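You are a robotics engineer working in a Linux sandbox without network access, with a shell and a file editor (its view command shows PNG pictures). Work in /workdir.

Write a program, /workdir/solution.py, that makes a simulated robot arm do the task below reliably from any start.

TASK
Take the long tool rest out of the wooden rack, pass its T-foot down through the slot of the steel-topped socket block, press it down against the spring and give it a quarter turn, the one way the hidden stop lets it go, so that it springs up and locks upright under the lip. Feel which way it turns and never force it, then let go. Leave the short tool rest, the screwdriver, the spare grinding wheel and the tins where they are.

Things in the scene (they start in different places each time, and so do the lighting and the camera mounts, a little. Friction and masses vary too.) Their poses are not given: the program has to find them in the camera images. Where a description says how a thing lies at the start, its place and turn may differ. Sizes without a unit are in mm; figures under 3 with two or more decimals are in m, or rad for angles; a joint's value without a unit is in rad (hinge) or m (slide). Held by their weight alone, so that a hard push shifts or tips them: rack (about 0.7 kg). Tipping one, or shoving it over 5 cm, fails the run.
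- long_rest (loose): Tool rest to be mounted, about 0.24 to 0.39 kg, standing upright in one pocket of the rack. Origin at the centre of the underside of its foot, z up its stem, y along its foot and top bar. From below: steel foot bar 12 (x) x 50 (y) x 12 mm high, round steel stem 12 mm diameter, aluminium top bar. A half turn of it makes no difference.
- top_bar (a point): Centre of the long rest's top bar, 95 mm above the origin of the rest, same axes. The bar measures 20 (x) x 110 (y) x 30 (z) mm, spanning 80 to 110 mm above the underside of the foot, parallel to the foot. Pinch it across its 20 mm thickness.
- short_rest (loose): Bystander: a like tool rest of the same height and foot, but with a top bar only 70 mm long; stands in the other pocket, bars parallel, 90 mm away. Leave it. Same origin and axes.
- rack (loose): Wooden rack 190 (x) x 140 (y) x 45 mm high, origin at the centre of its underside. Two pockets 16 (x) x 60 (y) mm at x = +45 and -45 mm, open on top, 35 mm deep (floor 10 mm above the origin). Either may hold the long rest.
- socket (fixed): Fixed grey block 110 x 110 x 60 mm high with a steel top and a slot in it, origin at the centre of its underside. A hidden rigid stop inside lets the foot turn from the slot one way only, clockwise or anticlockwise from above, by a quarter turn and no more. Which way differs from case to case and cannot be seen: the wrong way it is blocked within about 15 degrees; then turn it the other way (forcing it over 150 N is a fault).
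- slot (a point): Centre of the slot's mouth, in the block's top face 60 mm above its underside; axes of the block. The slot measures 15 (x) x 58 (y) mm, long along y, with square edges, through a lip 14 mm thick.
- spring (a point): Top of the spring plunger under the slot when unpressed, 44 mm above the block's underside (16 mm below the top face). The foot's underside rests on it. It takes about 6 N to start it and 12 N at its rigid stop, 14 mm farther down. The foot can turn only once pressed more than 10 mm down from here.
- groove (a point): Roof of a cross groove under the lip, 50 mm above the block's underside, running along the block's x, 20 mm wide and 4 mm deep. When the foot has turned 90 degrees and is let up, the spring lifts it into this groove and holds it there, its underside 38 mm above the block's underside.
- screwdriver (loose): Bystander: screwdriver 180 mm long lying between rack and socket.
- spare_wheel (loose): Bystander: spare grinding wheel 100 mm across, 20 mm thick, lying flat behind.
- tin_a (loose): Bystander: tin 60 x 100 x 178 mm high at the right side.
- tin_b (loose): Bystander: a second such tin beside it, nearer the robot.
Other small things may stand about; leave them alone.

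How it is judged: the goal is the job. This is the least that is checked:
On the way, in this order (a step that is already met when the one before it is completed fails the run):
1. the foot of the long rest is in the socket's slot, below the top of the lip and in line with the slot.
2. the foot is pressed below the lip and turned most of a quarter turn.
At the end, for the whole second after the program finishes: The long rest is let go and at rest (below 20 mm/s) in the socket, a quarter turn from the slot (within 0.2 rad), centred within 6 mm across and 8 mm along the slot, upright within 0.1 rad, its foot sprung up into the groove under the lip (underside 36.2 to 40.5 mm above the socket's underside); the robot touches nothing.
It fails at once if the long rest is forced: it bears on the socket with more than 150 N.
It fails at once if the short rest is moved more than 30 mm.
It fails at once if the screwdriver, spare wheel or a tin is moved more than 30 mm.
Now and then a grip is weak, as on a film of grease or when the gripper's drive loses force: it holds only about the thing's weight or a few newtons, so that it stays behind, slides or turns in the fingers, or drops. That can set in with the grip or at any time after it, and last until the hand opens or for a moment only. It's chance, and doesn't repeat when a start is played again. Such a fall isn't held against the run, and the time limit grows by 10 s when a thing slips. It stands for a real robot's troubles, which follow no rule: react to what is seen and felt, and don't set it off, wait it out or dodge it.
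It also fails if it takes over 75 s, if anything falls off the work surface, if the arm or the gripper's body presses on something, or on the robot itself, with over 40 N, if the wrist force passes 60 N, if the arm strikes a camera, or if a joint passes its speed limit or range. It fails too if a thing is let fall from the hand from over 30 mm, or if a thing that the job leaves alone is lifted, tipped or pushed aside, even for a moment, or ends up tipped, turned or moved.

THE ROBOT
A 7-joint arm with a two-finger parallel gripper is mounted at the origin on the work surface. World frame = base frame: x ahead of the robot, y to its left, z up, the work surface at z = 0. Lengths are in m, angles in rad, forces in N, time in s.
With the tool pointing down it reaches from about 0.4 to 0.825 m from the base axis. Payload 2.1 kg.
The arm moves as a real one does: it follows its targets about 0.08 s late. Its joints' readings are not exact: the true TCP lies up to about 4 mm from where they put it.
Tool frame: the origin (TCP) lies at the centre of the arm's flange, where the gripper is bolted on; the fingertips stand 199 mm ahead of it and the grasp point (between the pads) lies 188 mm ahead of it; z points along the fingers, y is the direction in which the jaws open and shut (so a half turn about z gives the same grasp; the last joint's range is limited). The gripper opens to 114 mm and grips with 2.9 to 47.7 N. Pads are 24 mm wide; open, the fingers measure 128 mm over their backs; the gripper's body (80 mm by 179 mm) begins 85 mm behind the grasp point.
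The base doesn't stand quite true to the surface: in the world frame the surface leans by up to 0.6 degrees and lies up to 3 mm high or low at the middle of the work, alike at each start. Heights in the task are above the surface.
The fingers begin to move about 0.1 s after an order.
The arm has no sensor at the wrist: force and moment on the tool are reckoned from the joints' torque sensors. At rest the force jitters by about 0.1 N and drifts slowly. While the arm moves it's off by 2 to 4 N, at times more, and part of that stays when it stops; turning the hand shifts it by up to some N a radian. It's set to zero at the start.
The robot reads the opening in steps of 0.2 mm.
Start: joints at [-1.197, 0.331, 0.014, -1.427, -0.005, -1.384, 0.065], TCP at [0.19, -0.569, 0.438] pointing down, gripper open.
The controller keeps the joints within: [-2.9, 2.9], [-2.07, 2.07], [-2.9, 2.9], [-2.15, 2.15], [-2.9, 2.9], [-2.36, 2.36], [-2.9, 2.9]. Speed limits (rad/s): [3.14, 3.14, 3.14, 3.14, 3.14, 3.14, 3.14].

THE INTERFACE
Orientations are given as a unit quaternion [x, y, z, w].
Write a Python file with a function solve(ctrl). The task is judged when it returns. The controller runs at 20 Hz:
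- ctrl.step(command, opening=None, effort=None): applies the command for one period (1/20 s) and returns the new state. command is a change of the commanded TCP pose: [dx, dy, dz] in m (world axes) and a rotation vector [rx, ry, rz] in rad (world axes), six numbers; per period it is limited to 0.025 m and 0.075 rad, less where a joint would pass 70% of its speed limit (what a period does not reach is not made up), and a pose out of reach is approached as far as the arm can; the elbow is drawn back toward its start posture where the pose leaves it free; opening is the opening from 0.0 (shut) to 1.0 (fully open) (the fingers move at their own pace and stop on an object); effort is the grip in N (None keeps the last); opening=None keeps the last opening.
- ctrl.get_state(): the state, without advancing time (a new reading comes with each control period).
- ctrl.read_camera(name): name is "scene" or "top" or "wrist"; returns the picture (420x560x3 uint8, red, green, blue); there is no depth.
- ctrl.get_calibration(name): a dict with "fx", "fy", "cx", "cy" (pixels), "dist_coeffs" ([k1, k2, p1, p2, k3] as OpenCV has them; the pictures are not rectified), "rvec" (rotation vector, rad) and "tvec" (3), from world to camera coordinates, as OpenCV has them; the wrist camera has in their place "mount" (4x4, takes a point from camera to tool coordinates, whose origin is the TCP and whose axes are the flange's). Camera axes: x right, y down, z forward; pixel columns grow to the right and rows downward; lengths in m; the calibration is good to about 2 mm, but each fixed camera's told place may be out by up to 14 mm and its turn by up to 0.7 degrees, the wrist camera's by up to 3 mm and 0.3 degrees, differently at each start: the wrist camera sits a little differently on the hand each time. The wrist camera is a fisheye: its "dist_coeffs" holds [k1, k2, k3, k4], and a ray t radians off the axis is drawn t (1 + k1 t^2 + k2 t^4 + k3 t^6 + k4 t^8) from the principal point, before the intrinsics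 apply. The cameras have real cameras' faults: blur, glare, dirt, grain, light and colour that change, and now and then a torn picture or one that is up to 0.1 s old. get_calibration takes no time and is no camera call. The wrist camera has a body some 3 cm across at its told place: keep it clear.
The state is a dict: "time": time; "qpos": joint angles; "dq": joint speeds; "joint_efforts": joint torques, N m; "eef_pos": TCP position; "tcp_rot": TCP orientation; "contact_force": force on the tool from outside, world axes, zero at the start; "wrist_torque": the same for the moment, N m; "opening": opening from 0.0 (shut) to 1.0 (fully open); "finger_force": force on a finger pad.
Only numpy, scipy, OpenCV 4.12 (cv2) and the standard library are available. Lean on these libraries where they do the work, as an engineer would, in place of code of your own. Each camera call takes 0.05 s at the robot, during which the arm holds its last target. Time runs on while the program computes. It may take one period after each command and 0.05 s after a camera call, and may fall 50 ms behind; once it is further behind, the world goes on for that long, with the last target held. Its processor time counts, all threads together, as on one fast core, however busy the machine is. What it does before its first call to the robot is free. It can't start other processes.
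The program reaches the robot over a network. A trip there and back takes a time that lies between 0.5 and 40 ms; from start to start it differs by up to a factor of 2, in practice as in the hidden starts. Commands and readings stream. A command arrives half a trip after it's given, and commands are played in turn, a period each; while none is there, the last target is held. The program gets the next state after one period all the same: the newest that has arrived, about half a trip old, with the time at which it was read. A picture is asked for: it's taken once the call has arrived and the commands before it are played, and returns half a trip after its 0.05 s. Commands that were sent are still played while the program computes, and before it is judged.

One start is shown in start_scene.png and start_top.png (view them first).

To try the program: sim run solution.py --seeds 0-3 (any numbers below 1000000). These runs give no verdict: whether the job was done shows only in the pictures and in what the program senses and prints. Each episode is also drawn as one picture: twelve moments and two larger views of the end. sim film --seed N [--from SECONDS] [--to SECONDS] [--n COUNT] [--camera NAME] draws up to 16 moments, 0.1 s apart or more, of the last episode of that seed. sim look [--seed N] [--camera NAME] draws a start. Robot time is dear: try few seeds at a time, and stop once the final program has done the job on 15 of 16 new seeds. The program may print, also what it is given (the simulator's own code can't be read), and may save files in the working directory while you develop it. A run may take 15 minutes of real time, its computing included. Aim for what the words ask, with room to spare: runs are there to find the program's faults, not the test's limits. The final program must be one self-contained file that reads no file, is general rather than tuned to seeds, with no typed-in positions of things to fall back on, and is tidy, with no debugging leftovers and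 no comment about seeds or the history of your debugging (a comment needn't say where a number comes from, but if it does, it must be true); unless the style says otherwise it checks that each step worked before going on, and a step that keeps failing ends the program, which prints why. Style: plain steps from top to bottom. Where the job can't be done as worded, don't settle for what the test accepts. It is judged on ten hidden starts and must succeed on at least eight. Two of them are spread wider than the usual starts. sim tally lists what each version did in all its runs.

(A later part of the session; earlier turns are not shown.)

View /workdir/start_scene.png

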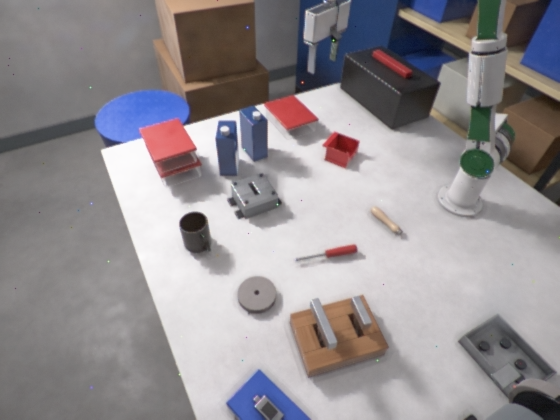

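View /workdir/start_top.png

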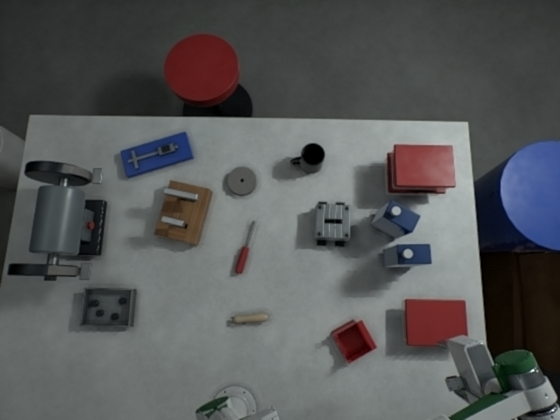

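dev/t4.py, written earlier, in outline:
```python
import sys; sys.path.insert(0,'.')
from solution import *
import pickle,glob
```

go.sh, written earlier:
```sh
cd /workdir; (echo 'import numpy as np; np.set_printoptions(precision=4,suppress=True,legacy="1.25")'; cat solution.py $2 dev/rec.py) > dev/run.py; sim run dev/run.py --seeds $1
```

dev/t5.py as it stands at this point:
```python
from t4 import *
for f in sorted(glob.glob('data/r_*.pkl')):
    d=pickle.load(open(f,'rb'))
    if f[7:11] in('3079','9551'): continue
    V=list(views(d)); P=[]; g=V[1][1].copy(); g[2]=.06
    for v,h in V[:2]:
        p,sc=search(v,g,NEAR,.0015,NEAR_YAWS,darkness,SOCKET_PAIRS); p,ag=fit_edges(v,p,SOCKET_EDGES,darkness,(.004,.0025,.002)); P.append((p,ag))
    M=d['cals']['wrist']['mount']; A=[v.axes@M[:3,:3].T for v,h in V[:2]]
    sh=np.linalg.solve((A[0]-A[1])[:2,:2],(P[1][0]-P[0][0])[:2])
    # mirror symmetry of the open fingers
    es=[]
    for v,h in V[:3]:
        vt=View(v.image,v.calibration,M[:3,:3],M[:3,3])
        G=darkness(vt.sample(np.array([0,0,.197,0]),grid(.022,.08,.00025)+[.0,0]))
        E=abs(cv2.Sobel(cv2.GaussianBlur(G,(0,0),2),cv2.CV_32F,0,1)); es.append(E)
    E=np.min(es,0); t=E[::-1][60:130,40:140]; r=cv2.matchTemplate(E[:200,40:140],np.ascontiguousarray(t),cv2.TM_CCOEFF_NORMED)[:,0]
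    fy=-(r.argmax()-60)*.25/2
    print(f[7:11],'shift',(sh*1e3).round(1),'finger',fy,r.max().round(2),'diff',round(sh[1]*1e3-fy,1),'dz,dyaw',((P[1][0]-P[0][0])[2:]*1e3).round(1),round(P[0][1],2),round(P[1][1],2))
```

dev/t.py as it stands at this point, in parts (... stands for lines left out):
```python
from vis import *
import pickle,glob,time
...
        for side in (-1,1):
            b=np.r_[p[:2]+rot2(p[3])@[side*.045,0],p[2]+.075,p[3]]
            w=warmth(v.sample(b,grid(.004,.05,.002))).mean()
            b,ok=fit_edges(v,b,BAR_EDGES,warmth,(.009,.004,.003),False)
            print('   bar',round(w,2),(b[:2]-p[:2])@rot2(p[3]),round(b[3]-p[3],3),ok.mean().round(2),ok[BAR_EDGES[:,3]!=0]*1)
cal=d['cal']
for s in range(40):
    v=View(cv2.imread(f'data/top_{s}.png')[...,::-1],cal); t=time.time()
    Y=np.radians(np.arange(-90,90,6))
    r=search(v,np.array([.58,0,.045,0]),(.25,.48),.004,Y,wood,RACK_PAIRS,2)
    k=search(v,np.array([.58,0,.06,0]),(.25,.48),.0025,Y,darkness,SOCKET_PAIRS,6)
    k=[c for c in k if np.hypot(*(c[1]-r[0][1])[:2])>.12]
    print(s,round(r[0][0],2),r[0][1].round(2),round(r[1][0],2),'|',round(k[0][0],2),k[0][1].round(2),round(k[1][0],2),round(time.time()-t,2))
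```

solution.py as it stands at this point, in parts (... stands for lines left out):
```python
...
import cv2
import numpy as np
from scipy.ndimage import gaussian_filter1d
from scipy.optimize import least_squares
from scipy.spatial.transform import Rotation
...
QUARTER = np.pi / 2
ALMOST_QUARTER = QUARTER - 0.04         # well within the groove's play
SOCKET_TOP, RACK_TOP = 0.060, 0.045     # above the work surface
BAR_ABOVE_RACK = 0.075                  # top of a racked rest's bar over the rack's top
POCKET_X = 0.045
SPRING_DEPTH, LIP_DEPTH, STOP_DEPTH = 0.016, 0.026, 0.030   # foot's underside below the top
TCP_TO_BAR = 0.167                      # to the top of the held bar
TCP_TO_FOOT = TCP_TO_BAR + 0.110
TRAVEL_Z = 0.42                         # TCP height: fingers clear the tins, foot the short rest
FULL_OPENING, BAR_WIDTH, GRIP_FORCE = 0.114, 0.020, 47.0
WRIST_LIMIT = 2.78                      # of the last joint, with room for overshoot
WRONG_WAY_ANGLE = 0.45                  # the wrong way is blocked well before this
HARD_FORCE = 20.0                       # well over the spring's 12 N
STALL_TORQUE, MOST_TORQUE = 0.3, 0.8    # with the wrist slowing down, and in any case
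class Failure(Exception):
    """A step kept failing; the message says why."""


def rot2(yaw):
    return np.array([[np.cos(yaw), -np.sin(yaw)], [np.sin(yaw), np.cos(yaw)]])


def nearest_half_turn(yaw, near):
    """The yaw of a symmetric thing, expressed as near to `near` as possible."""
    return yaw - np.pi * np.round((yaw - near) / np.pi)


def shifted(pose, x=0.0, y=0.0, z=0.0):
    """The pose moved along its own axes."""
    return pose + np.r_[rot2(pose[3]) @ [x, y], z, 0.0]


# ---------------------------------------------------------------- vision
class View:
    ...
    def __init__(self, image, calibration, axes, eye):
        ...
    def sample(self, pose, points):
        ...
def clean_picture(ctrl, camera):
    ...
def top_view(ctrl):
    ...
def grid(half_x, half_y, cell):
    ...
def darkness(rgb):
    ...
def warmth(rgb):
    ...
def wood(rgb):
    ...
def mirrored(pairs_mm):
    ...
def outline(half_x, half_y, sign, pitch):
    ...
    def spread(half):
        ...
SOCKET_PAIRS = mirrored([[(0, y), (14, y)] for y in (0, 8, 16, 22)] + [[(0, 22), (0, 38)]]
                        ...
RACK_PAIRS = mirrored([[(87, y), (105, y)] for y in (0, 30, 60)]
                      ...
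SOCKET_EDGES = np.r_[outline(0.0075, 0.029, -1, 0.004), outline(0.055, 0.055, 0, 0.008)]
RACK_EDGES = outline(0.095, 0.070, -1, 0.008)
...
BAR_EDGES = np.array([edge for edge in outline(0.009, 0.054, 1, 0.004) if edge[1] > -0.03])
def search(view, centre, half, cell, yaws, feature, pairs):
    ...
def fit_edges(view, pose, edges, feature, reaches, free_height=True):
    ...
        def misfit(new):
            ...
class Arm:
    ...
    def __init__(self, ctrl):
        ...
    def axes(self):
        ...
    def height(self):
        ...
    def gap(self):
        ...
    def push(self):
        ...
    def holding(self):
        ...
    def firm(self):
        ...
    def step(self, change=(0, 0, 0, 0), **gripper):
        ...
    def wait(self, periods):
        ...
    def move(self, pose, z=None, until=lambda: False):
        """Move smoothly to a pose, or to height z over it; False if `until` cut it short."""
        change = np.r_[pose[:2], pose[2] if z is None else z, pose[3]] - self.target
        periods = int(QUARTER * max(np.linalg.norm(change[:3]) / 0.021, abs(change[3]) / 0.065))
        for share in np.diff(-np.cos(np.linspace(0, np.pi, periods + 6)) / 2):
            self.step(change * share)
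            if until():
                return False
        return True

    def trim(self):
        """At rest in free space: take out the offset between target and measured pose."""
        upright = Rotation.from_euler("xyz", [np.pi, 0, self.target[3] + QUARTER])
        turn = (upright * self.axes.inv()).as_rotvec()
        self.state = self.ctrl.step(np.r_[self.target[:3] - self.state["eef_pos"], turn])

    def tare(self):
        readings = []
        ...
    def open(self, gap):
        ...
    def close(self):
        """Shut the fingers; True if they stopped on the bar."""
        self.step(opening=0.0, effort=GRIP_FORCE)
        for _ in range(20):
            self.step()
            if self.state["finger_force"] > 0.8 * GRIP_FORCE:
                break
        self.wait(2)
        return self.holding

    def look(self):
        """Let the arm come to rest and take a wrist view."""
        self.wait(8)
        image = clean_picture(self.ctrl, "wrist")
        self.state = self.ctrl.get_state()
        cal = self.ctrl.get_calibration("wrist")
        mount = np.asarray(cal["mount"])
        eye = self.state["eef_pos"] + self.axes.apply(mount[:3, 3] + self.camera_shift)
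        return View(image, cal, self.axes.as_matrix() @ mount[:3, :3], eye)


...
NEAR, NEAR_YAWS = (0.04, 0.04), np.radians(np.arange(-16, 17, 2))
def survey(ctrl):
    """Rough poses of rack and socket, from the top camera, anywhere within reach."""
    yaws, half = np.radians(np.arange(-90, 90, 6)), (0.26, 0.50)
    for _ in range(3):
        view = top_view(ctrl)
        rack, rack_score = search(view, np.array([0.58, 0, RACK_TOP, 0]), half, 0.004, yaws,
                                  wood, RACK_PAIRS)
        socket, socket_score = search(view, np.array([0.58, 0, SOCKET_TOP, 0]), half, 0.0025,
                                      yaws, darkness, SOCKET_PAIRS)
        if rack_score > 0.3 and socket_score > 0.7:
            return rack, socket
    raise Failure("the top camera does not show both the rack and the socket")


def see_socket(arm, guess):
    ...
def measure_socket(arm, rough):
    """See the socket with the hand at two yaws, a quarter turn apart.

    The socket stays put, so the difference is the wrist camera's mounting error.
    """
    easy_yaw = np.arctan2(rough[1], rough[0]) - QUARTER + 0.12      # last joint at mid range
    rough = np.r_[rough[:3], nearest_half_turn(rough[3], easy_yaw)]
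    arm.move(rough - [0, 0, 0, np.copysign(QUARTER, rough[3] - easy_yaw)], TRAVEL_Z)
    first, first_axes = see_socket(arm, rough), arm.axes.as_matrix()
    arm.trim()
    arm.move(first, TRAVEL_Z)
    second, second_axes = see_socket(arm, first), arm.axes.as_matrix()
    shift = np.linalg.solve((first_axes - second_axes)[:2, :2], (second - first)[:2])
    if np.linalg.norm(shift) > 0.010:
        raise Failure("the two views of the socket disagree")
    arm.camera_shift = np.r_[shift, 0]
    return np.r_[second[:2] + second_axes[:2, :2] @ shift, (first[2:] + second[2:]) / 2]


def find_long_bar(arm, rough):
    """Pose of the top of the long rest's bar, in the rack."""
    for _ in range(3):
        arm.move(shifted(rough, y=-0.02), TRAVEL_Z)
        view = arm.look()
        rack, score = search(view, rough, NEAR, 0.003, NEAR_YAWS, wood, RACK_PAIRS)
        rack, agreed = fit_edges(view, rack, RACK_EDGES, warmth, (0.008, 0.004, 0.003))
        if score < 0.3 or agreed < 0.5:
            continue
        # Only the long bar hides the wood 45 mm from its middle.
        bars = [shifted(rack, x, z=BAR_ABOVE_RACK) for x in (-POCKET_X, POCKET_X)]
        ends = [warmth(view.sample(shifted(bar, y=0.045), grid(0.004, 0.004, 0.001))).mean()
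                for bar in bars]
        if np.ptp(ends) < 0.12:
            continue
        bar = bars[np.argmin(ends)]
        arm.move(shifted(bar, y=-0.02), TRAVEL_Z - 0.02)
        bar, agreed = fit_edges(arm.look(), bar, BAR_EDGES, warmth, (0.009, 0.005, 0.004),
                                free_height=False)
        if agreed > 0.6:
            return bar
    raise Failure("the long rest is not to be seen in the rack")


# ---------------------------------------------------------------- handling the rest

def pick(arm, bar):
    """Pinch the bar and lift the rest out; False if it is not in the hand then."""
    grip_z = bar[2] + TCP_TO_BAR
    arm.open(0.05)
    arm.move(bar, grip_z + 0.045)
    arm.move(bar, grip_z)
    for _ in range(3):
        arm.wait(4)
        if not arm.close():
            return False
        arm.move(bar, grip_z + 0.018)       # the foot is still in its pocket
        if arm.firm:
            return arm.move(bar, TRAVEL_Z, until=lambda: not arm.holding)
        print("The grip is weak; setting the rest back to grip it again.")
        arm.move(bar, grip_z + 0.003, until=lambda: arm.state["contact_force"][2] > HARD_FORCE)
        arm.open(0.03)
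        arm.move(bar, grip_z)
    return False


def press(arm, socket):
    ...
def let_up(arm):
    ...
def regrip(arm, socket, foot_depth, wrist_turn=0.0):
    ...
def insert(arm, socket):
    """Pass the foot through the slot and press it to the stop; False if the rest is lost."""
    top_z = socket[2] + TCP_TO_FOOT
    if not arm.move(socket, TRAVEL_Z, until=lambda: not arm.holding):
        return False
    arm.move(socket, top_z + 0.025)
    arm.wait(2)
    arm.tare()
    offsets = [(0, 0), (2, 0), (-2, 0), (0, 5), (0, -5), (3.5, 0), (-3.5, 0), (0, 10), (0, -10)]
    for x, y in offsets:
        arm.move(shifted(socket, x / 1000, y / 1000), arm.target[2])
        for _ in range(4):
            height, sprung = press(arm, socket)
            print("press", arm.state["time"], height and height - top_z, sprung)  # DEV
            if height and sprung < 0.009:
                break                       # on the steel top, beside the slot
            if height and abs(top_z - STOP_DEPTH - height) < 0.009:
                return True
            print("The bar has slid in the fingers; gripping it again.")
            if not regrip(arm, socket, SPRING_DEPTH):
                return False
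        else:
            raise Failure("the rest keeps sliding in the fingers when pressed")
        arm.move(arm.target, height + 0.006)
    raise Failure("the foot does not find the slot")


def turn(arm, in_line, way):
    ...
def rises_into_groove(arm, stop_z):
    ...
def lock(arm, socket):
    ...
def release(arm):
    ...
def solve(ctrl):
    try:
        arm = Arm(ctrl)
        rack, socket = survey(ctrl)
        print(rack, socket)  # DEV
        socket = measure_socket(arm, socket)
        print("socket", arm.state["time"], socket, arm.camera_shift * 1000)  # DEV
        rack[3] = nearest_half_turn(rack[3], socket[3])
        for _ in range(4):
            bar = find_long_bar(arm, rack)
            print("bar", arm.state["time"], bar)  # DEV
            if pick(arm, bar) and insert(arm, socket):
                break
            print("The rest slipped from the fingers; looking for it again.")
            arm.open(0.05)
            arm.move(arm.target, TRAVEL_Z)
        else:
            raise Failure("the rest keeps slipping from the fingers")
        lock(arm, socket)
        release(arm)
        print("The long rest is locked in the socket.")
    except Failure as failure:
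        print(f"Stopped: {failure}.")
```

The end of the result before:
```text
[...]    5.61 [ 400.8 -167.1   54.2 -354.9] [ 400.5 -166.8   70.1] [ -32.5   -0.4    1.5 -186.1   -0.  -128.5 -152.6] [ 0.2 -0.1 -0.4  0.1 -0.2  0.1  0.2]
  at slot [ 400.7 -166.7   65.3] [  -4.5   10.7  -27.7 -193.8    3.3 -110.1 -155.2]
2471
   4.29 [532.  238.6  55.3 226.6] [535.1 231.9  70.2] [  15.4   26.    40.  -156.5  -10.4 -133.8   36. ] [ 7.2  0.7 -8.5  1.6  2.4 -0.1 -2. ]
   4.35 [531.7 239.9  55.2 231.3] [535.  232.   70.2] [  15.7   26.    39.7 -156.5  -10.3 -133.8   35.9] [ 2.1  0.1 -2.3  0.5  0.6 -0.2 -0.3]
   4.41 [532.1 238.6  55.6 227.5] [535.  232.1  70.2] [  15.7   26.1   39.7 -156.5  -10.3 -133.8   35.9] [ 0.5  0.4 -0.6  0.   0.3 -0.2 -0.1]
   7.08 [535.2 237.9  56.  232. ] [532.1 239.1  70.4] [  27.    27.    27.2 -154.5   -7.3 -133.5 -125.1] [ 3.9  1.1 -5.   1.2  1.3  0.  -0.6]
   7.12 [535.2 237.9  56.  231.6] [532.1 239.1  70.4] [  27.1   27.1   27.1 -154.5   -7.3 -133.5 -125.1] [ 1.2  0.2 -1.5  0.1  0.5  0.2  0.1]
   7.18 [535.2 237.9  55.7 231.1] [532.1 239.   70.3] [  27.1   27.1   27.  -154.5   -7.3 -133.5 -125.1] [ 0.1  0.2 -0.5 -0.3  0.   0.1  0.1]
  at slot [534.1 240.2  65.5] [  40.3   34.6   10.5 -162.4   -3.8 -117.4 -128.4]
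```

```bash
cd /workdir; python3 - <<'E'
s=open('solution.py').read()
def rep(a,b):
    global s
    assert s.count(a)==1,a
    s=s.replace(a,b)
rep('''        self.wait(8)
        image = clean_picture(self.ctrl, "wrist")
        self.state = self.ctrl.get_state()
''','''        self.wait(8)
        for _ in range(5):
            before = self.state["eef_pos"]
            image = clean_picture(self.ctrl, "wrist")
            self.state = self.ctrl.get_state()
            if np.linalg.norm(self.state["eef_pos"] - before) < 0.0003:
                break
''')
open('solution.py','w').write(s)
E
cat > dev/fault.py <<'E'

_s0=solve
def solve(ctrl):
    import zlib
    mode=open('/workdir/dev/mode').read().strip()
    class C:
        fired=False; on=False; n=0; carry=0; turned=0
        def __getattr__(s,k): return getattr(ctrl,k)
        def step(s,c,opening=None,effort=None):
            st=ctrl.get_state(); held=st['finger_force']>40; z=st['eef_pos'][2]
            if held and z>.41: s.carry+=1
            if held and z<.31 and s.carry: s.turned+=abs(c[5])
            go=dict(carry=s.carry==int(open('/workdir/dev/n').read()),hover=s.carry>5 and z<.375,lift=held and z>.34,turn0=s.turned>.05,turn1=s.turned>1.0)[mode]
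            if opening is not None and s.on: s.on=False
            if go and not s.fired:
                s.fired=s.on=True; print('FAULT',mode,st['time'])
                if mode.startswith('turn'): effort=2.9
                else: opening=0.2; s.n=5
            elif s.n:
                s.n-=1
                if s.n==0 and s.on: opening=0.
            return ctrl.step(c,opening,effort)
    _s0(C())
E
echo 12 > dev/n; F='drawn|^    (\[|socket|bar)'
for p in hover:28 turn0:7 turn1:29 lift:30 carry:31-32; do echo ${p%:*} > dev/mode; bash dev/go.sh ${p#*:} dev/fault.py | grep -v -E "$F"; done; ls -t pics | head -8
```

```text
seed 28: ran (31.82 s, 0.17 s of it while the program computed)
  peaks (forces smoothed over 0.04 s; joint_speed as a share of its limit): {'wrist_N': 25.06, 'joint_speed': 0.53}
  printed:
    tag 6605
    FAULT hover 16.0667
    press 16.7167 None None
    The bar has slid in the fingers; gripping it again.
    press 19.5167 -0.030818352322569742 0.009937525263495839
    lock 19.5167 0.3009274853400825 -5.551115123125783e-17
    blocked 21.0167 -0.1680000000000002
    Blocked this way; turning the other way.
    lock 21.3667 0.3009161364582026 -0.1680000000000002
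    there 26.7667 1.5707963267948966
    lock 27.1667 0.3008415589838036 1.5707963267948966
    rise 28.9667 0.008353372291538208 -8.087907664426512
    The long rest is locked in the socket.
    weak [(18.27, 2), (18.32, 35)] [(18.32, 35)] 2
1 run
seed 7: ran (41.66 s, 0.17 s of it while the program computed)
  peaks (forces smoothed over 0.04 s; joint_speed as a share of its limit): {'wrist_N': 21.42, 'joint_speed': 0.4}
  printed:
    tag 1687
    press 17.35 -0.03224072937014999 0.014249074054803357
    lock 17.35 0.301522031086891 0.0
    FAULT turn0 17.8
    slipped 18.7 -0.1320000000000001
    Gripping again (slipped).
    lock 21.35 0.29316235369514504 -0.1320000000000001
    blocked 22.5 -0.21600000000000016
    Blocked this way; turning the other way.
    lock 22.8 0.29316564576410303 -0.21600000000000016
    wrist 28.1 1.446000000000001
    Gripping again (wrist).
    lock 36.2 0.298809104157453 1.4460000000000008
    there 36.75 1.5707963267948966
    lock 37.15 0.29877674041925056 1.5707963267948966
    rise 38.8 0.008289914909806628 -6.096392369302516
    The long rest is locked in the socket.
    weak [(17.85, 3), (17.9, 3)] [(35.25, 34)] 32
1 run
seed 29: ran (33.3 s, 0.18 s of it while the program computed)
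  peaks (forces smoothed over 0.04 s; joint_speed as a share of its limit): {'wrist_N': 25.82, 'joint_speed': 0.37}
  printed:
    tag 9786
    press 20.5917 -0.028860659266576216 0.014385361123879281
    lock 20.5917 0.3044857472553977 2.7755575615628914e-17
    FAULT turn1 23.9417
    there 25.2917 -1.5707963267948966
    lock 26.1917 None -1.5707963267948966
    slipped 26.1917 -1.5707963267948966
    Gripping again (slipped).
    lock 28.7417 0.29893292213082734 -1.5707963267948966
    rise 30.4417 0.008327992951061014 -9.059041860443706
    The long rest is locked in the socket.
    weak [(23.99, 3), (24.04, 3)] [(26.84, 3)] 58
1 run
seed 30: ran (32.49 s, 0.18 s of it while the program computed)
  peaks (forces smoothed over 0.04 s; joint_speed as a share of its limit): {'wrist_N': 7.03, 'joint_speed': 0.38}
  printed:
    tag 0951
    FAULT lift 14.0167
    The rest slipped from the fingers; looking for it again.
    The rest slipped from the fingers; looking for it again.
    The rest slipped from the fingers; looking for it again.
    The rest slipped from the fingers; looking for it again.
    Stopped: the rest keeps slipping from the fingers.
    weak [(19.14, 2), (24.43, 2)] [(29.88, 9)] 3
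1 run
seed 31: ran (20.4 s, 0.24 s of it while the program computed)
  peaks (forces smoothed over 0.04 s; joint_speed as a share of its limit): {'wrist_N': 4.56, 'joint_speed': 0.35}
  printed:
    tag 2104
    FAULT carry 14.7667
    The rest slipped from the fingers; looking for it again.
    Stopped: the long rest is not to be seen in the rack.
    weak [] [] 0
seed 32: ran (35.67 s, 0.17 s of it while the program computed)
  peaks (forces smoothed over 0.04 s; joint_speed as a share of its limit): {'wrist_N': 5.18, 'joint_speed': 0.37}
  printed:
    tag 3855
    FAULT carry 14.775
    The rest slipped from the fingers; looking for it again.
    The rest slipped from the fingers; looking for it again.
    The rest slipped from the fingers; looking for it again.
    The rest slipped from the fingers; looking for it again.
    Stopped: the rest keeps slipping from the fingers.
    weak [] [] 0
2 run
film_43_32.png
film_43_31.png
film_41_30.png
film_40_29.png
film_39_7.png
film_38_28.png
part_1_18.png
film_37_27.png
```

View /workdir/pics/film_41_30.png

View /workdir/pics/film_43_31.png

View /workdir/pics/film_43_32.png

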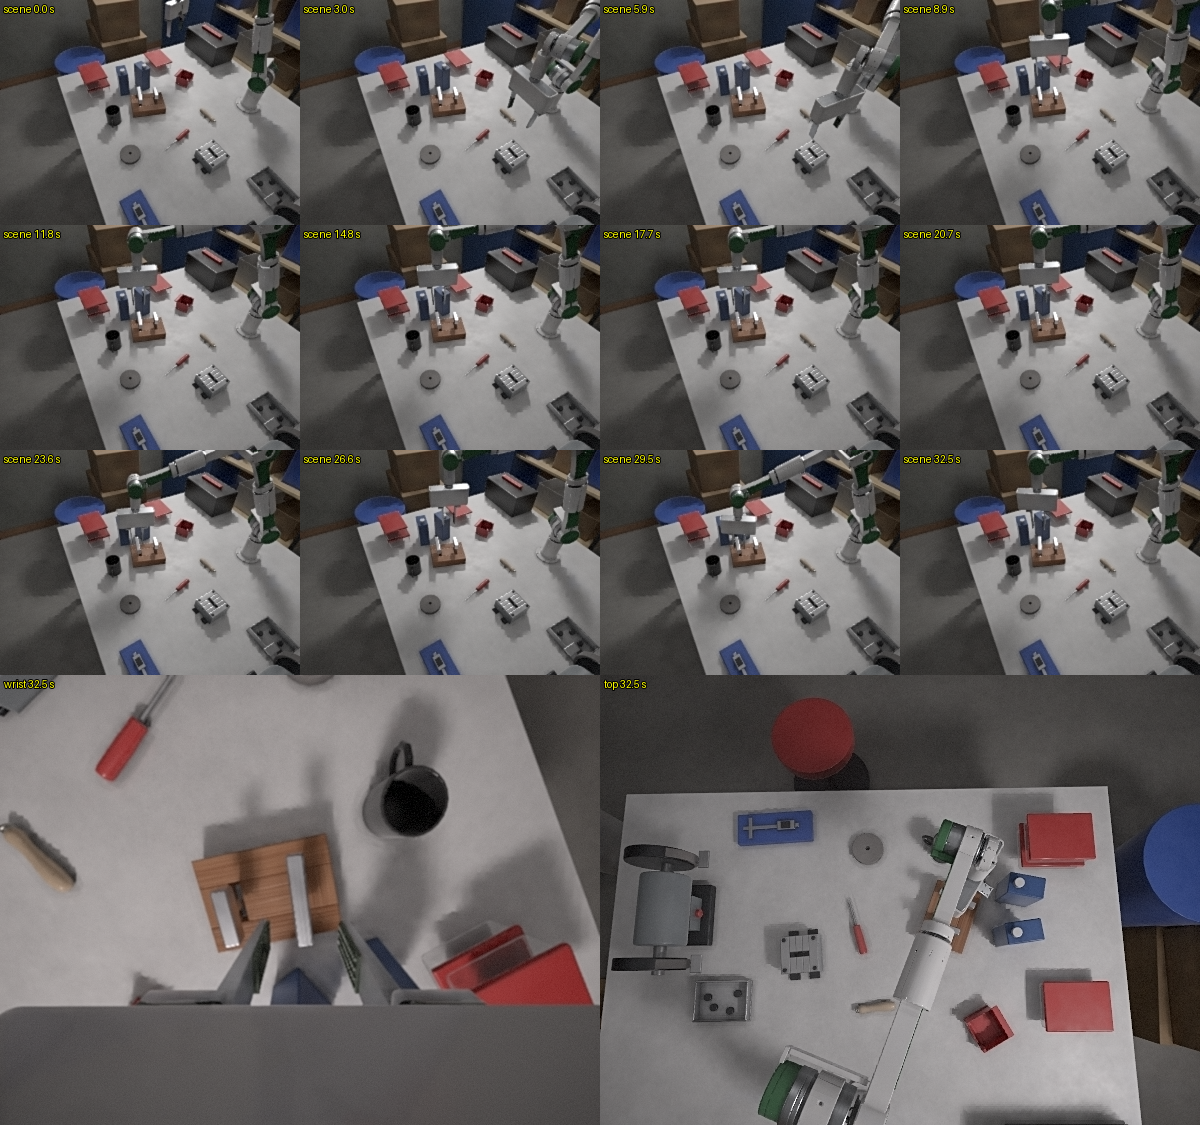

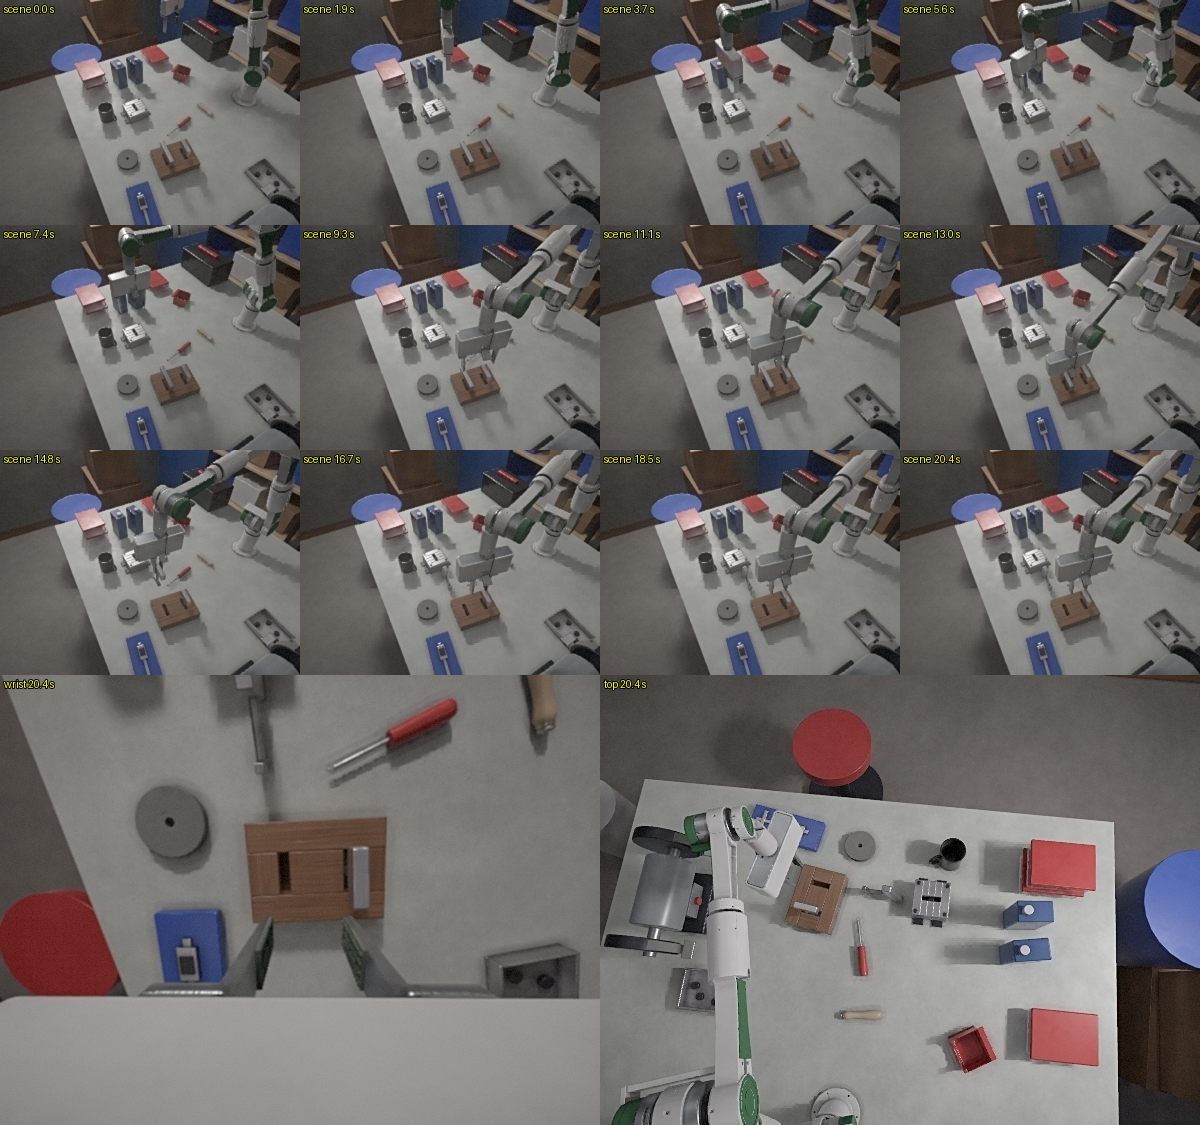

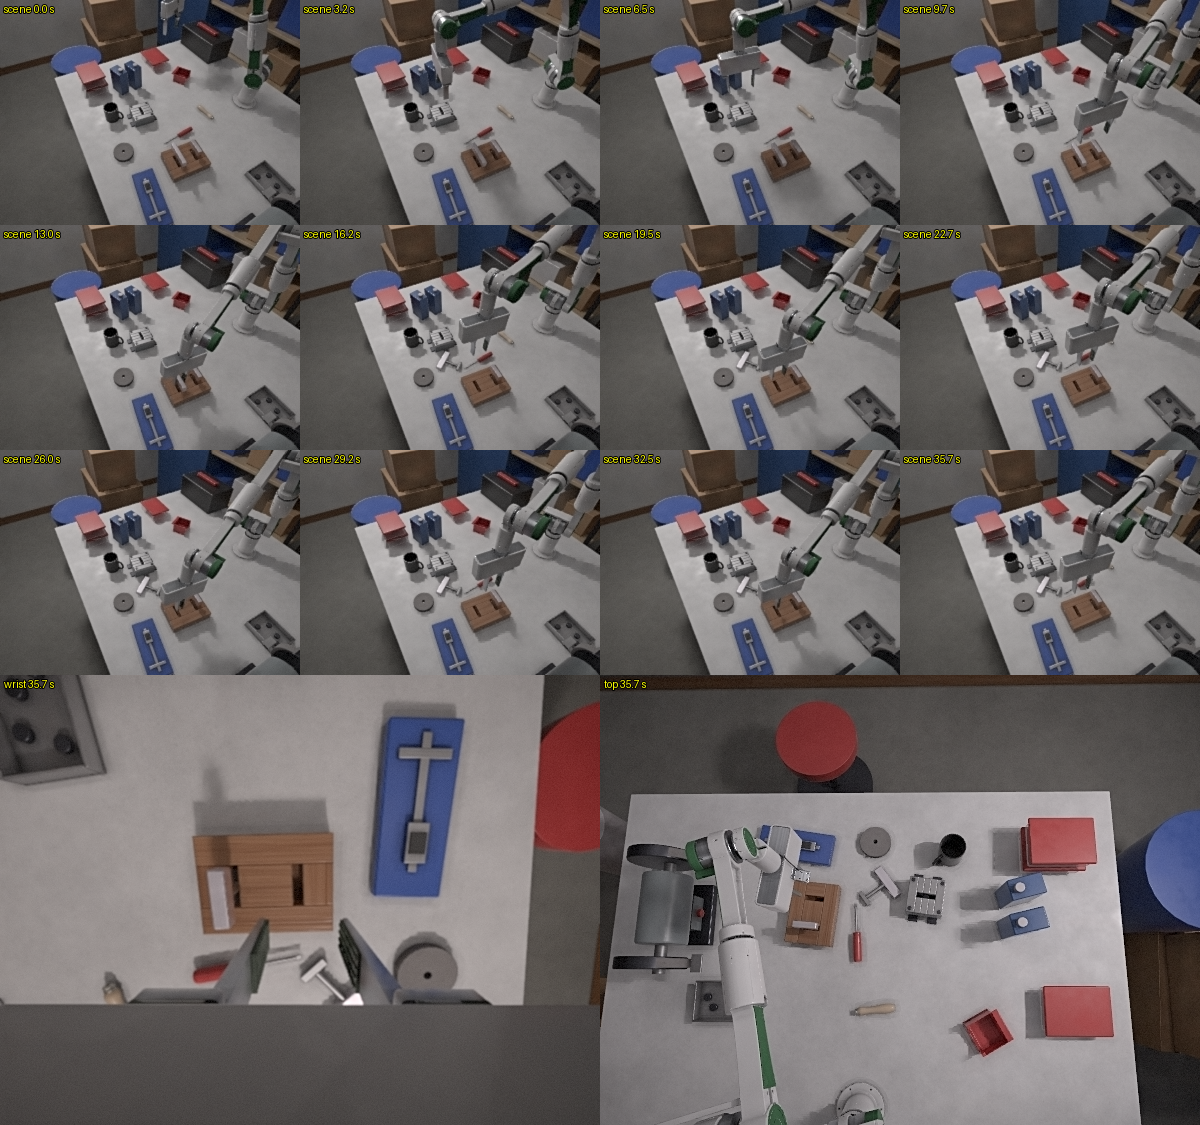

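```bash
cd /workdir; python3 dev/plot.py 0951 12 25; cat > dev/t7.py <<'E'
from t4 import *
for tag in ('0951','3855','2104'):
    d=pickle.load(open(f'data/r_{tag}.pkl','rb'))
    S=[s for s in d['shots'] if s[0]=='wrist']
    print(tag,len(S),[round(s[2]['time'],1) for s in S[2::3]])
    if tag=='0951':
        print([(round(s['time'],1),round(s['opening']*114,1)) for s in d['log'] if 18.8<s['time']<19.6])
        I=[v.image[...,::-1] for v,h in views(d) ]; T=[s[2]['time'] for s in S[2::3]]
        k=max(i for i,t in enumerate(T) if t<14); k2=max(i for i,t in enumerate(T) if t<19)
        cv2.imwrite('/tmp/a.png',np.hstack([I[k],I[k+1],I[k2]]).astype('u1'))
E
python3 dev/t7.py; sim film --seed 30 --from 18.4 --to 19.6 --n 4 --camera wrist
```

View /tmp/a.png

View /workdir/pics/part_2_30.png

```text
0951 69 [4.1, 6.8, 9.4, 9.5, 9.7, 9.9, 10.9, 11.1, 15.9, 16.1, 16.2, 17.3, 17.4, 17.6, 21.5, 21.7, 22.7, 22.9, 26.8, 27.0, 27.1, 28.2, 28.3]
[(18.8, 49.9), (18.9, 49.9), (18.9, 47.8), (19.0, 42.6), (19.0, 36.4), (19.1, 29.8), (19.1, 23.1), (19.2, 21.5), (19.2, 21.5), (19.3, 21.5), (19.3, 21.5), (19.4, 21.5), (19.4, 23.8), (19.5, 28.8), (19.5, 35.0), (19.6, 41.7)]
3855 84 [3.3, 3.5, 3.7, 3.9, 4.0, 6.9, 9.0, 9.2, 9.3, 9.5, 9.7, 10.7, 10.8, 11.0, 17.1, 18.1, 18.3, 18.4, 18.6, 18.8, 23.4, 24.4, 29.0, 30.0, 30.2, 30.4, 30.5, 30.7]
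2104 54 [3.3, 3.5, 3.7, 3.9, 4.0, 6.8, 7.0, 7.2, 7.3, 9.6, 10.5, 10.7, 10.8, 11.0, 17.2, 17.4, 18.2, 19.0]
picture: /workdir/pics/part_2_30.png
```

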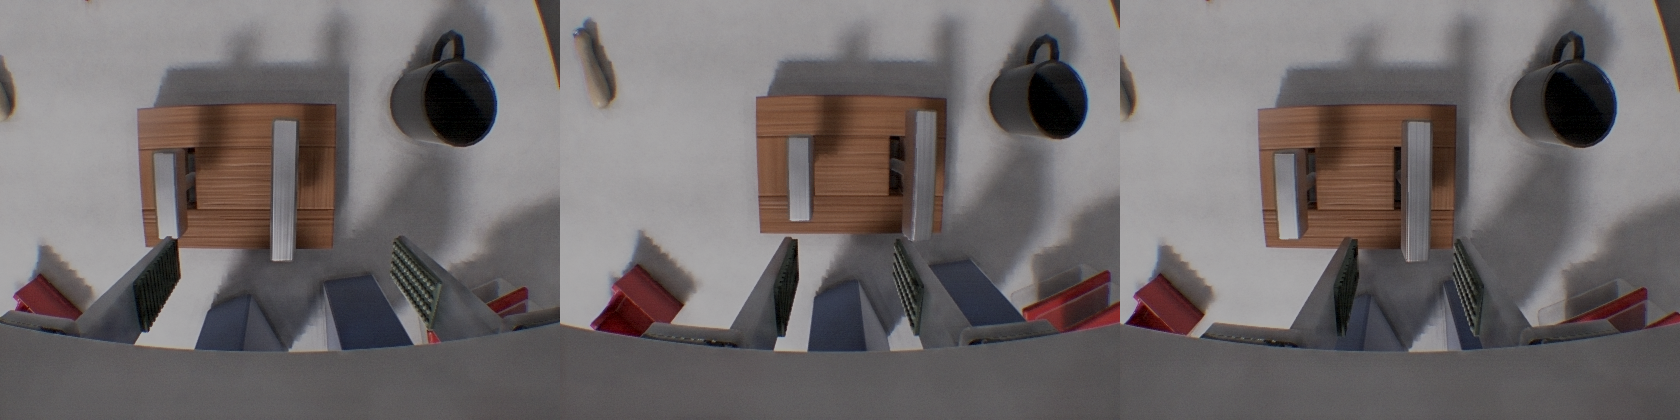

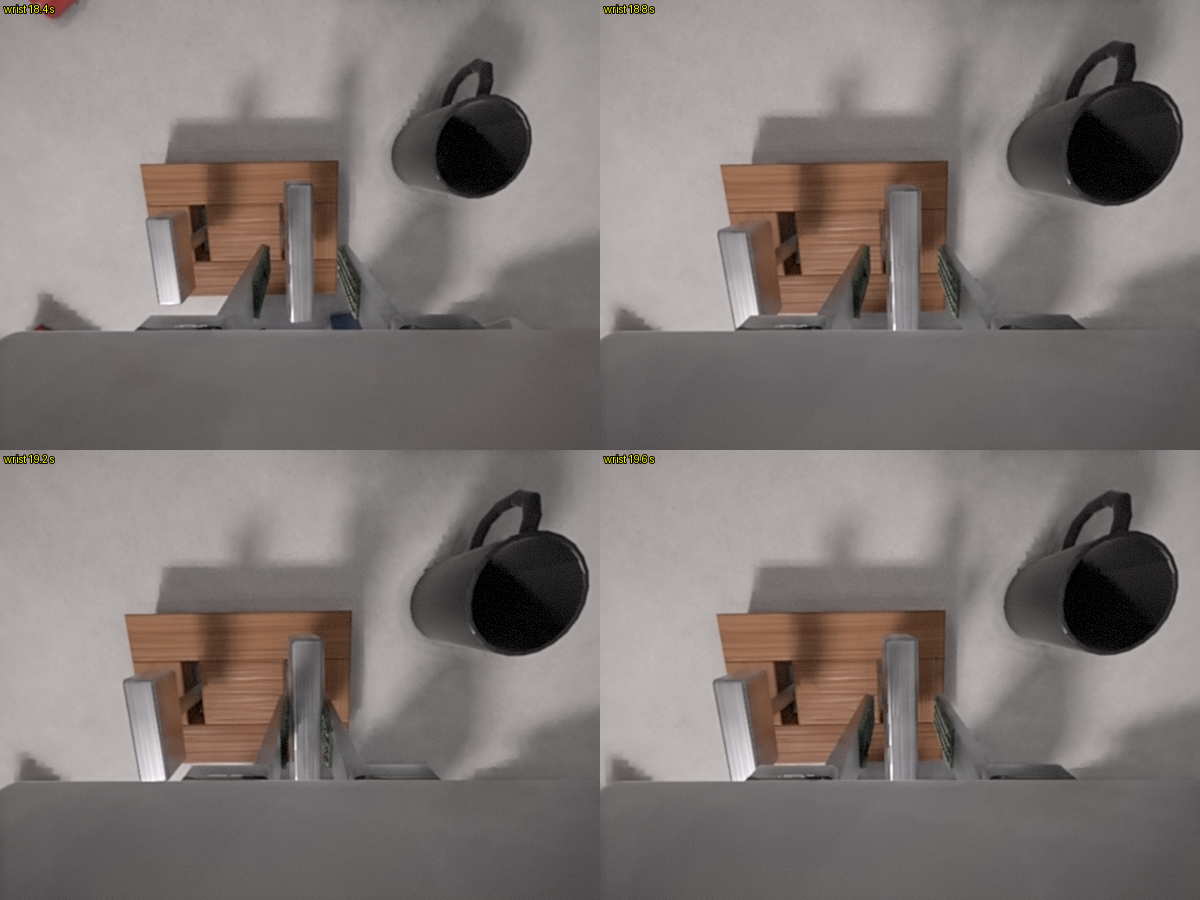

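```bash
cd /workdir; python3 - <<'E'
s=open('solution.py').read()
def rep(a,b):
    global s
    assert s.count(a)==1,a
    s=s.replace(a,b)
a=s.index('def find_long_bar'); b=s.index('    raise Failure("the long rest is not to be seen')
s=s[:a]+'''def long_bar_side(view, rack):
    """The x in the rack at which the long bar stands, or None.

    Only the long bar hides the wood 46 mm from the middle.  It may lean in its pocket.
    """
    def wood_shown(x):
        spot = shifted(rack, x, 0.046, BAR_ABOVE_RACK)
        return warmth(view.sample(spot, grid(0.007, 0.003, 0.001))).mean()

    leans = np.arange(-0.014, 0.015, 0.002)
    (least, x), (other, _) = sorted(min((wood_shown(x), x) for x in pocket + leans)
                                    for pocket in (-POCKET_X, POCKET_X))
    return x if other - least > 0.25 else None


def find_long_bar(arm, rack):
    """Poses of the top of the long rest's bar: as seen, and if it stood upright in its pocket."""
    for _ in range(3):
        arm.move(shifted(rack, y=-0.02), TRAVEL_Z)
        view = arm.look()
        pose, score = search(view, rack, NEAR, 0.003, NEAR_YAWS, wood, RACK_PAIRS)
        pose, agreed = fit_edges(view, pose, RACK_EDGES, warmth, (0.008, 0.004, 0.003))
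        if score < 0.3 or agreed < 0.5:
            continue
        rack = pose
        x = long_bar_side(view, rack)
        if x is None:
            continue
        bar = shifted(rack, x, z=BAR_ABOVE_RACK)
        arm.move(shifted(bar, y=-0.02), TRAVEL_Z - 0.02)
        bar, agreed = fit_edges(arm.look(), bar, BAR_EDGES, warmth, (0.009, 0.005, 0.004),
                                free_height=False)
        if agreed > 0.6:
            lean = ((bar - rack)[:2] @ rot2(rack[3]))[0] - np.copysign(POCKET_X, x)
            return bar, shifted(bar, x=-lean)
'''+s[b:]
rep("def pick(arm, bar):","def pick(arm, bar, upright):")
rep('''        arm.move(bar, grip_z + 0.018)       # the foot is still in its pocket
        if arm.firm:
            return arm.move(bar, TRAVEL_Z,''','''        arm.move(upright, grip_z + 0.018)       # the foot is still in its pocket
        if arm.firm:
            return arm.move(upright, TRAVEL_Z,''')
rep('''        arm.move(bar, grip_z + 0.003, until=lambda: arm.state["contact_force"][2] > HARD_FORCE)
        arm.open(0.03)
        arm.move(bar, grip_z)''','''        arm.move(upright, grip_z + 0.003, until=lambda: arm.push > HARD_FORCE)
        arm.open(0.03)
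        arm.move(upright, grip_z)''')
rep('''    arm.move(bar, grip_z)
    for _''','''    if not arm.move(bar, grip_z, until=lambda: arm.push > HARD_FORCE):
        return False
    for _''')
rep('stopped on the bar."""','stopped on the bar, which may still lean."""')
rep('''        self.wait(2)
        return self.holding''','''        self.wait(2)
        return -0.0015 < self.gap - BAR_WIDTH < 0.005''')
rep("bar = find_long_bar(arm, rack)","bar, upright = find_long_bar(arm, rack)")
rep('arm.state["time"], bar)','arm.state["time"], bar, upright-bar)')
rep("pick(arm, bar) and","pick(arm, bar, upright) and")
rep("sprung < 0.009","sprung < 0.006")
open('solution.py','w').write(s)
E
cat > dev/t8.py <<'E'
from t4 import *
for f in sorted(glob.glob('data/r_*.pkl')):
    d=pickle.load(open(f,'rb'))
    if f[7:11] in('3079','9551'): continue
    out=[]
    for v,h in views(d):
        if h[2]<.415: continue
        h[2]=.045
        rack,sc=search(v,shifted(h,y=.02),NEAR,.003,NEAR_YAWS,wood,RACK_PAIRS)
        if sc<.3: continue
        rack,ag=fit_edges(v,rack,RACK_EDGES,warmth,(.008,.004,.003))
        w=lambda x:warmth(v.sample(shifted(rack,x,.046,.075),grid(.007,.003,.001))).mean()
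        e=[min(w(x) for x in p+np.arange(-.014,.015,.002)) for p in(-.045,.045)]
        x=long_bar_side(v,rack); out.append((round(e[0]-e[1],2),x and round(x*1e3)))
    print(f[7:11],out[:1],out[-1:])
E
python3 dev/t8.py
```

```text
0627 [(0.58, 45)] [(0.58, 45)]
0738 [(0.57, 45)] [(0.57, 45)]
0951 [(0.62, 45)] [(0.58, 55)]
1036 [(-0.56, -43)] [(-0.56, -43)]
1503 [(-0.6, -47)] [(-0.6, -47)]
1628 [(0.5, 43)] [(0.5, 43)]
1687 [(0.6, 45)] [(0.6, 45)]
2086 [(0.48, 43)] [(0.48, 43)]
2104 [(-0.57, -47)] [(-0.06, None)]
2471 [(-0.5, -47)] [(-0.5, -47)]
2618 [(-0.42, -43)] [(-0.42, -43)]
2929 [(-0.5, -45)] [(-0.5, -45)]
3183 [(0.69, 45)] [(0.69, 45)]
3855 [(0.65, 45)] [(0.06, None)]
4250 [(0.57, 47)] [(0.57, 47)]
4870 [(-0.6, -43)] [(-0.6, -43)]
4925 [(-0.47, -43)] [(-0.47, -43)]
5930 [(-0.48, -45)] [(-0.48, -45)]
5981 [(-0.58, -45)] [(-0.58, -45)]
6071 [(0.62, 45)] [(0.62, 45)]
6605 [(0.46, 45)] [(0.46, 45)]
6646 [(0.54, 45)] [(0.54, 45)]
6810 [(0.57, 45)] [(0.57, 45)]
6882 [(-0.62, -45)] [(-0.62, -45)]
7674 [(-0.51, -45)] [(-0.51, -45)]
8413 [(-0.55, -43)] [(-0.55, -43)]
8595 [(-0.52, -45)] [(-0.52, -45)]
8839 [(0.55, 45)] [(0.55, 45)]
8934 [(-0.45, -43)] [(-0.45, -43)]
9175 [(0.47, 43)] [(0.47, 43)]
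9786 [(-0.57, -47)] [(-0.58, -47)]
```

```bash
cd /workdir; python3 - <<'E'
s=open('solution.py').read()
def rep(a,b):
    global s
    assert s.count(a)==1,a
    s=s.replace(a,b)
a=s.index('        """Move smoothly'); b=s.index('            if until():')
s=s[:a]+'''        """Move smoothly to a pose, or to height z over it; False if `until` cut it short.

        The path bends round the base, so that it stays within reach.
        """
        def polar(x, y, height, yaw):
            return np.array([np.hypot(x, y), np.arctan2(y, x), height, yaw])

        start = polar(*self.target)
        end = polar(pose[0], pose[1], pose[2] if z is None else z, pose[3])
        out, swing, up, spin = end - start
        length = np.linalg.norm([out, swing * max(start[0], end[0]), up])
        periods = int(QUARTER * max(length / 0.022, abs(spin) / 0.065, abs(spin - swing) / 0.075))
        for share in (1 - np.cos(np.linspace(0, np.pi, periods + 6)[1:])) / 2:
            radius, bearing, height, yaw = start + share * (end - start)
            self.step([radius * np.cos(bearing), radius * np.sin(bearing), height, yaw]
                      - self.target)
'''+s[b:]
rep('''    easy_yaw = np.arctan2(rough[1], rough[0]) - QUARTER + 0.12      # last joint at mid range
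    rough = np.r_[rough[:3], nearest_half_turn(rough[3], easy_yaw)]
    arm.move(rough - [0, 0, 0, np.copysign(QUARTER, rough[3] - easy_yaw)], TRAVEL_Z)
''','''    arm.move(rough - [0, 0, 0, np.copysign(QUARTER, rough[3] - easy_yaw(rough))], TRAVEL_Z)
''')
a=s.index('def nearest_half_turn'); b=s.index('def shifted')
s=s[:a]+'''def easy_yaw(pose):
    """The yaw at which the hand works there with the last joint at mid range."""
    return np.arctan2(pose[1], pose[0]) - QUARTER + 0.12


def facing(pose, yaw):
    """The same pose of a symmetric thing, by half turns as near to `yaw` as it gets."""
    return pose - [0, 0, 0, np.pi * np.round((pose[3] - yaw) / np.pi)]


'''+s[b:]
rep("measure_socket(arm, socket)","measure_socket(arm, facing(socket, easy_yaw(socket)))")
rep("        rack[3] = nearest_half_turn(rack[3], socket[3])\n","        rack = facing(rack, np.clip(socket[3], easy_yaw(rack) - 0.8, easy_yaw(rack) + 0.8))\n")
rep("socket_score > 0.7","socket_score > 0.6")
open('solution.py','w').write(s)
E
for s in $(seq 40 119); do f=$(sim look --seed $s --camera top | awk '{print $2}'); mv $f data/top_$s.png; done
cat > dev/t9.py <<'E'
from t4 import *
cal=pickle.load(open('data/r_3079.pkl','rb'))['cals']['top']; A=Rotation.from_rotvec(cal['rvec']).as_matrix().T
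Y=np.radians(np.arange(-90,90,6)); R=[]; T=[]
for s in range(40,120):
    v=View(cv2.imread(f'data/top_{s}.png')[...,::-1],cal,A,-A@cal['tvec'])
    r,a=search(v,np.array([.58,0,.045,0]),(.26,.5),.004,Y,wood,RACK_PAIRS); k,b=search(v,np.array([.58,0,.06,0]),(.26,.5),.0025,Y,darkness,SOCKET_PAIRS)
    R.append(np.r_[a,b,r,k]); T.append(np.hstack([v.sample(r,grid(.12,.09,.002)),v.sample(k,grid(.075,.09,.002))])[...,::-1])
R=np.array(R); print(R.min(0).round(2),R.max(0).round(2),np.sort(R[:,0])[:5],np.sort(R[:,1])[:5])
cv2.imwrite('/tmp/a.png',np.vstack([np.hstack(T[i:i+8]) for i in range(0,80,8)]).astype('u1'))
E
python3 dev/t9.py; echo lift > dev/mode; bash dev/go.sh 30,33 dev/fault.py
```

View /tmp/a.png

```text
[ 0.56  0.82  0.42 -0.33  0.04 -0.63  0.41 -0.34  0.06 -0.42] [0.77 0.95 0.7  0.35 0.04 0.84 0.68 0.33 0.06 0.42] [0.5604 0.6034 0.6149 0.6253 0.6339] [0.8165 0.8531 0.8631 0.8768 0.8783]
seed 30: ran (38.96 s, 0.21 s of it while the program computed)
  peaks (forces smoothed over 0.04 s; joint_speed as a share of its limit): {'wrist_N': 22.72, 'joint_speed': 0.36}
  printed:
    tag 0951
    [ 0.532  -0.268   0.045  -0.3142] [0.4225 0.1725 0.06   0.1047]
    socket 7.5917 [0.434  0.1829 0.0547 0.0767] [ 1.6452 -0.3436  0.    ]
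    bar 12.0667 [ 0.5891 -0.278   0.1136 -0.3243] [-0.0016  0.0005  0.      0.    ]
    FAULT lift 14.9667
    The rest slipped from the fingers; looking for it again.
    bar 18.2 [ 0.5888 -0.2778  0.1138 -0.3175] [-0.0015  0.0005  0.      0.    ]
    press 27.1 -0.029322028846125392 0.014920026636037309
    lock 27.1 0.3023799096795853 0.0
    blocked 28.65 -0.18000000000000002
    Blocked this way; turning the other way.
    lock 28.85 0.30242076248490013 -0.18000000000000002
    there 34.3 1.5707963267948966
    lock 34.6 0.3023757477917391 1.5707963267948966
    rise 36.15 0.008273172824822927 -6.489536192766909
    The long rest is locked in the socket.
    weak [] [] 0
seed 33: ran (45.29 s, 0.22 s of it while the program computed)
  peaks (forces smoothed over 0.04 s; joint_speed as a share of its limit): {'wrist_N': 23.91, 'joint_speed': 0.39}
  printed:
    tag 6306
    [0.5    0.132  0.045  0.1047] [ 0.5175 -0.14    0.06   -0.2094]
    socket 6.6083 [ 0.5184 -0.138   0.054  -0.1988] [-2.1863 -1.0075  0.    ]
    bar 10.0 [0.4523 0.1318 0.1163 0.1123] [0.0013 0.0001 0.     0.    ]
    FAULT lift 12.9
    The rest slipped from the fingers; looking for it again.
    bar 15.8333 [0.4639 0.1329 0.1162 0.1126] [-0.0107 -0.0012  0.      0.    ]
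    press 22.4333 -0.00030647728771737714 0.00032025410902414286
    press 25.0333 -0.03006087076412528 0.01530092263906252
    lock 25.0333 0.3008978261520255 0.0
    blocked 26.6333 -0.19200000000000023
    Blocked this way; turning the other way.
    lock 26.9333 0.30091066102139874 -0.19200000000000023
    wrist 31.7833 1.2920000000000007
    Gripping again (wrist).
    lock 39.4833 0.29925180195782325 1.2920000000000007
    there 40.3833 1.5707963267948966
    lock 40.8333 0.2992719156399097 1.5707963267948966
    rise 42.4333 0.006430174258120036 -8.367850921247868
    The long rest is locked in the socket.
    weak [(38.63, 36)] [(38.63, 36)] 1
seed 30 drawn, picture: /workdir/pics/film_45_30.png
seed 33 drawn, picture: /workdir/pics/film_45_33.png
2 run
```

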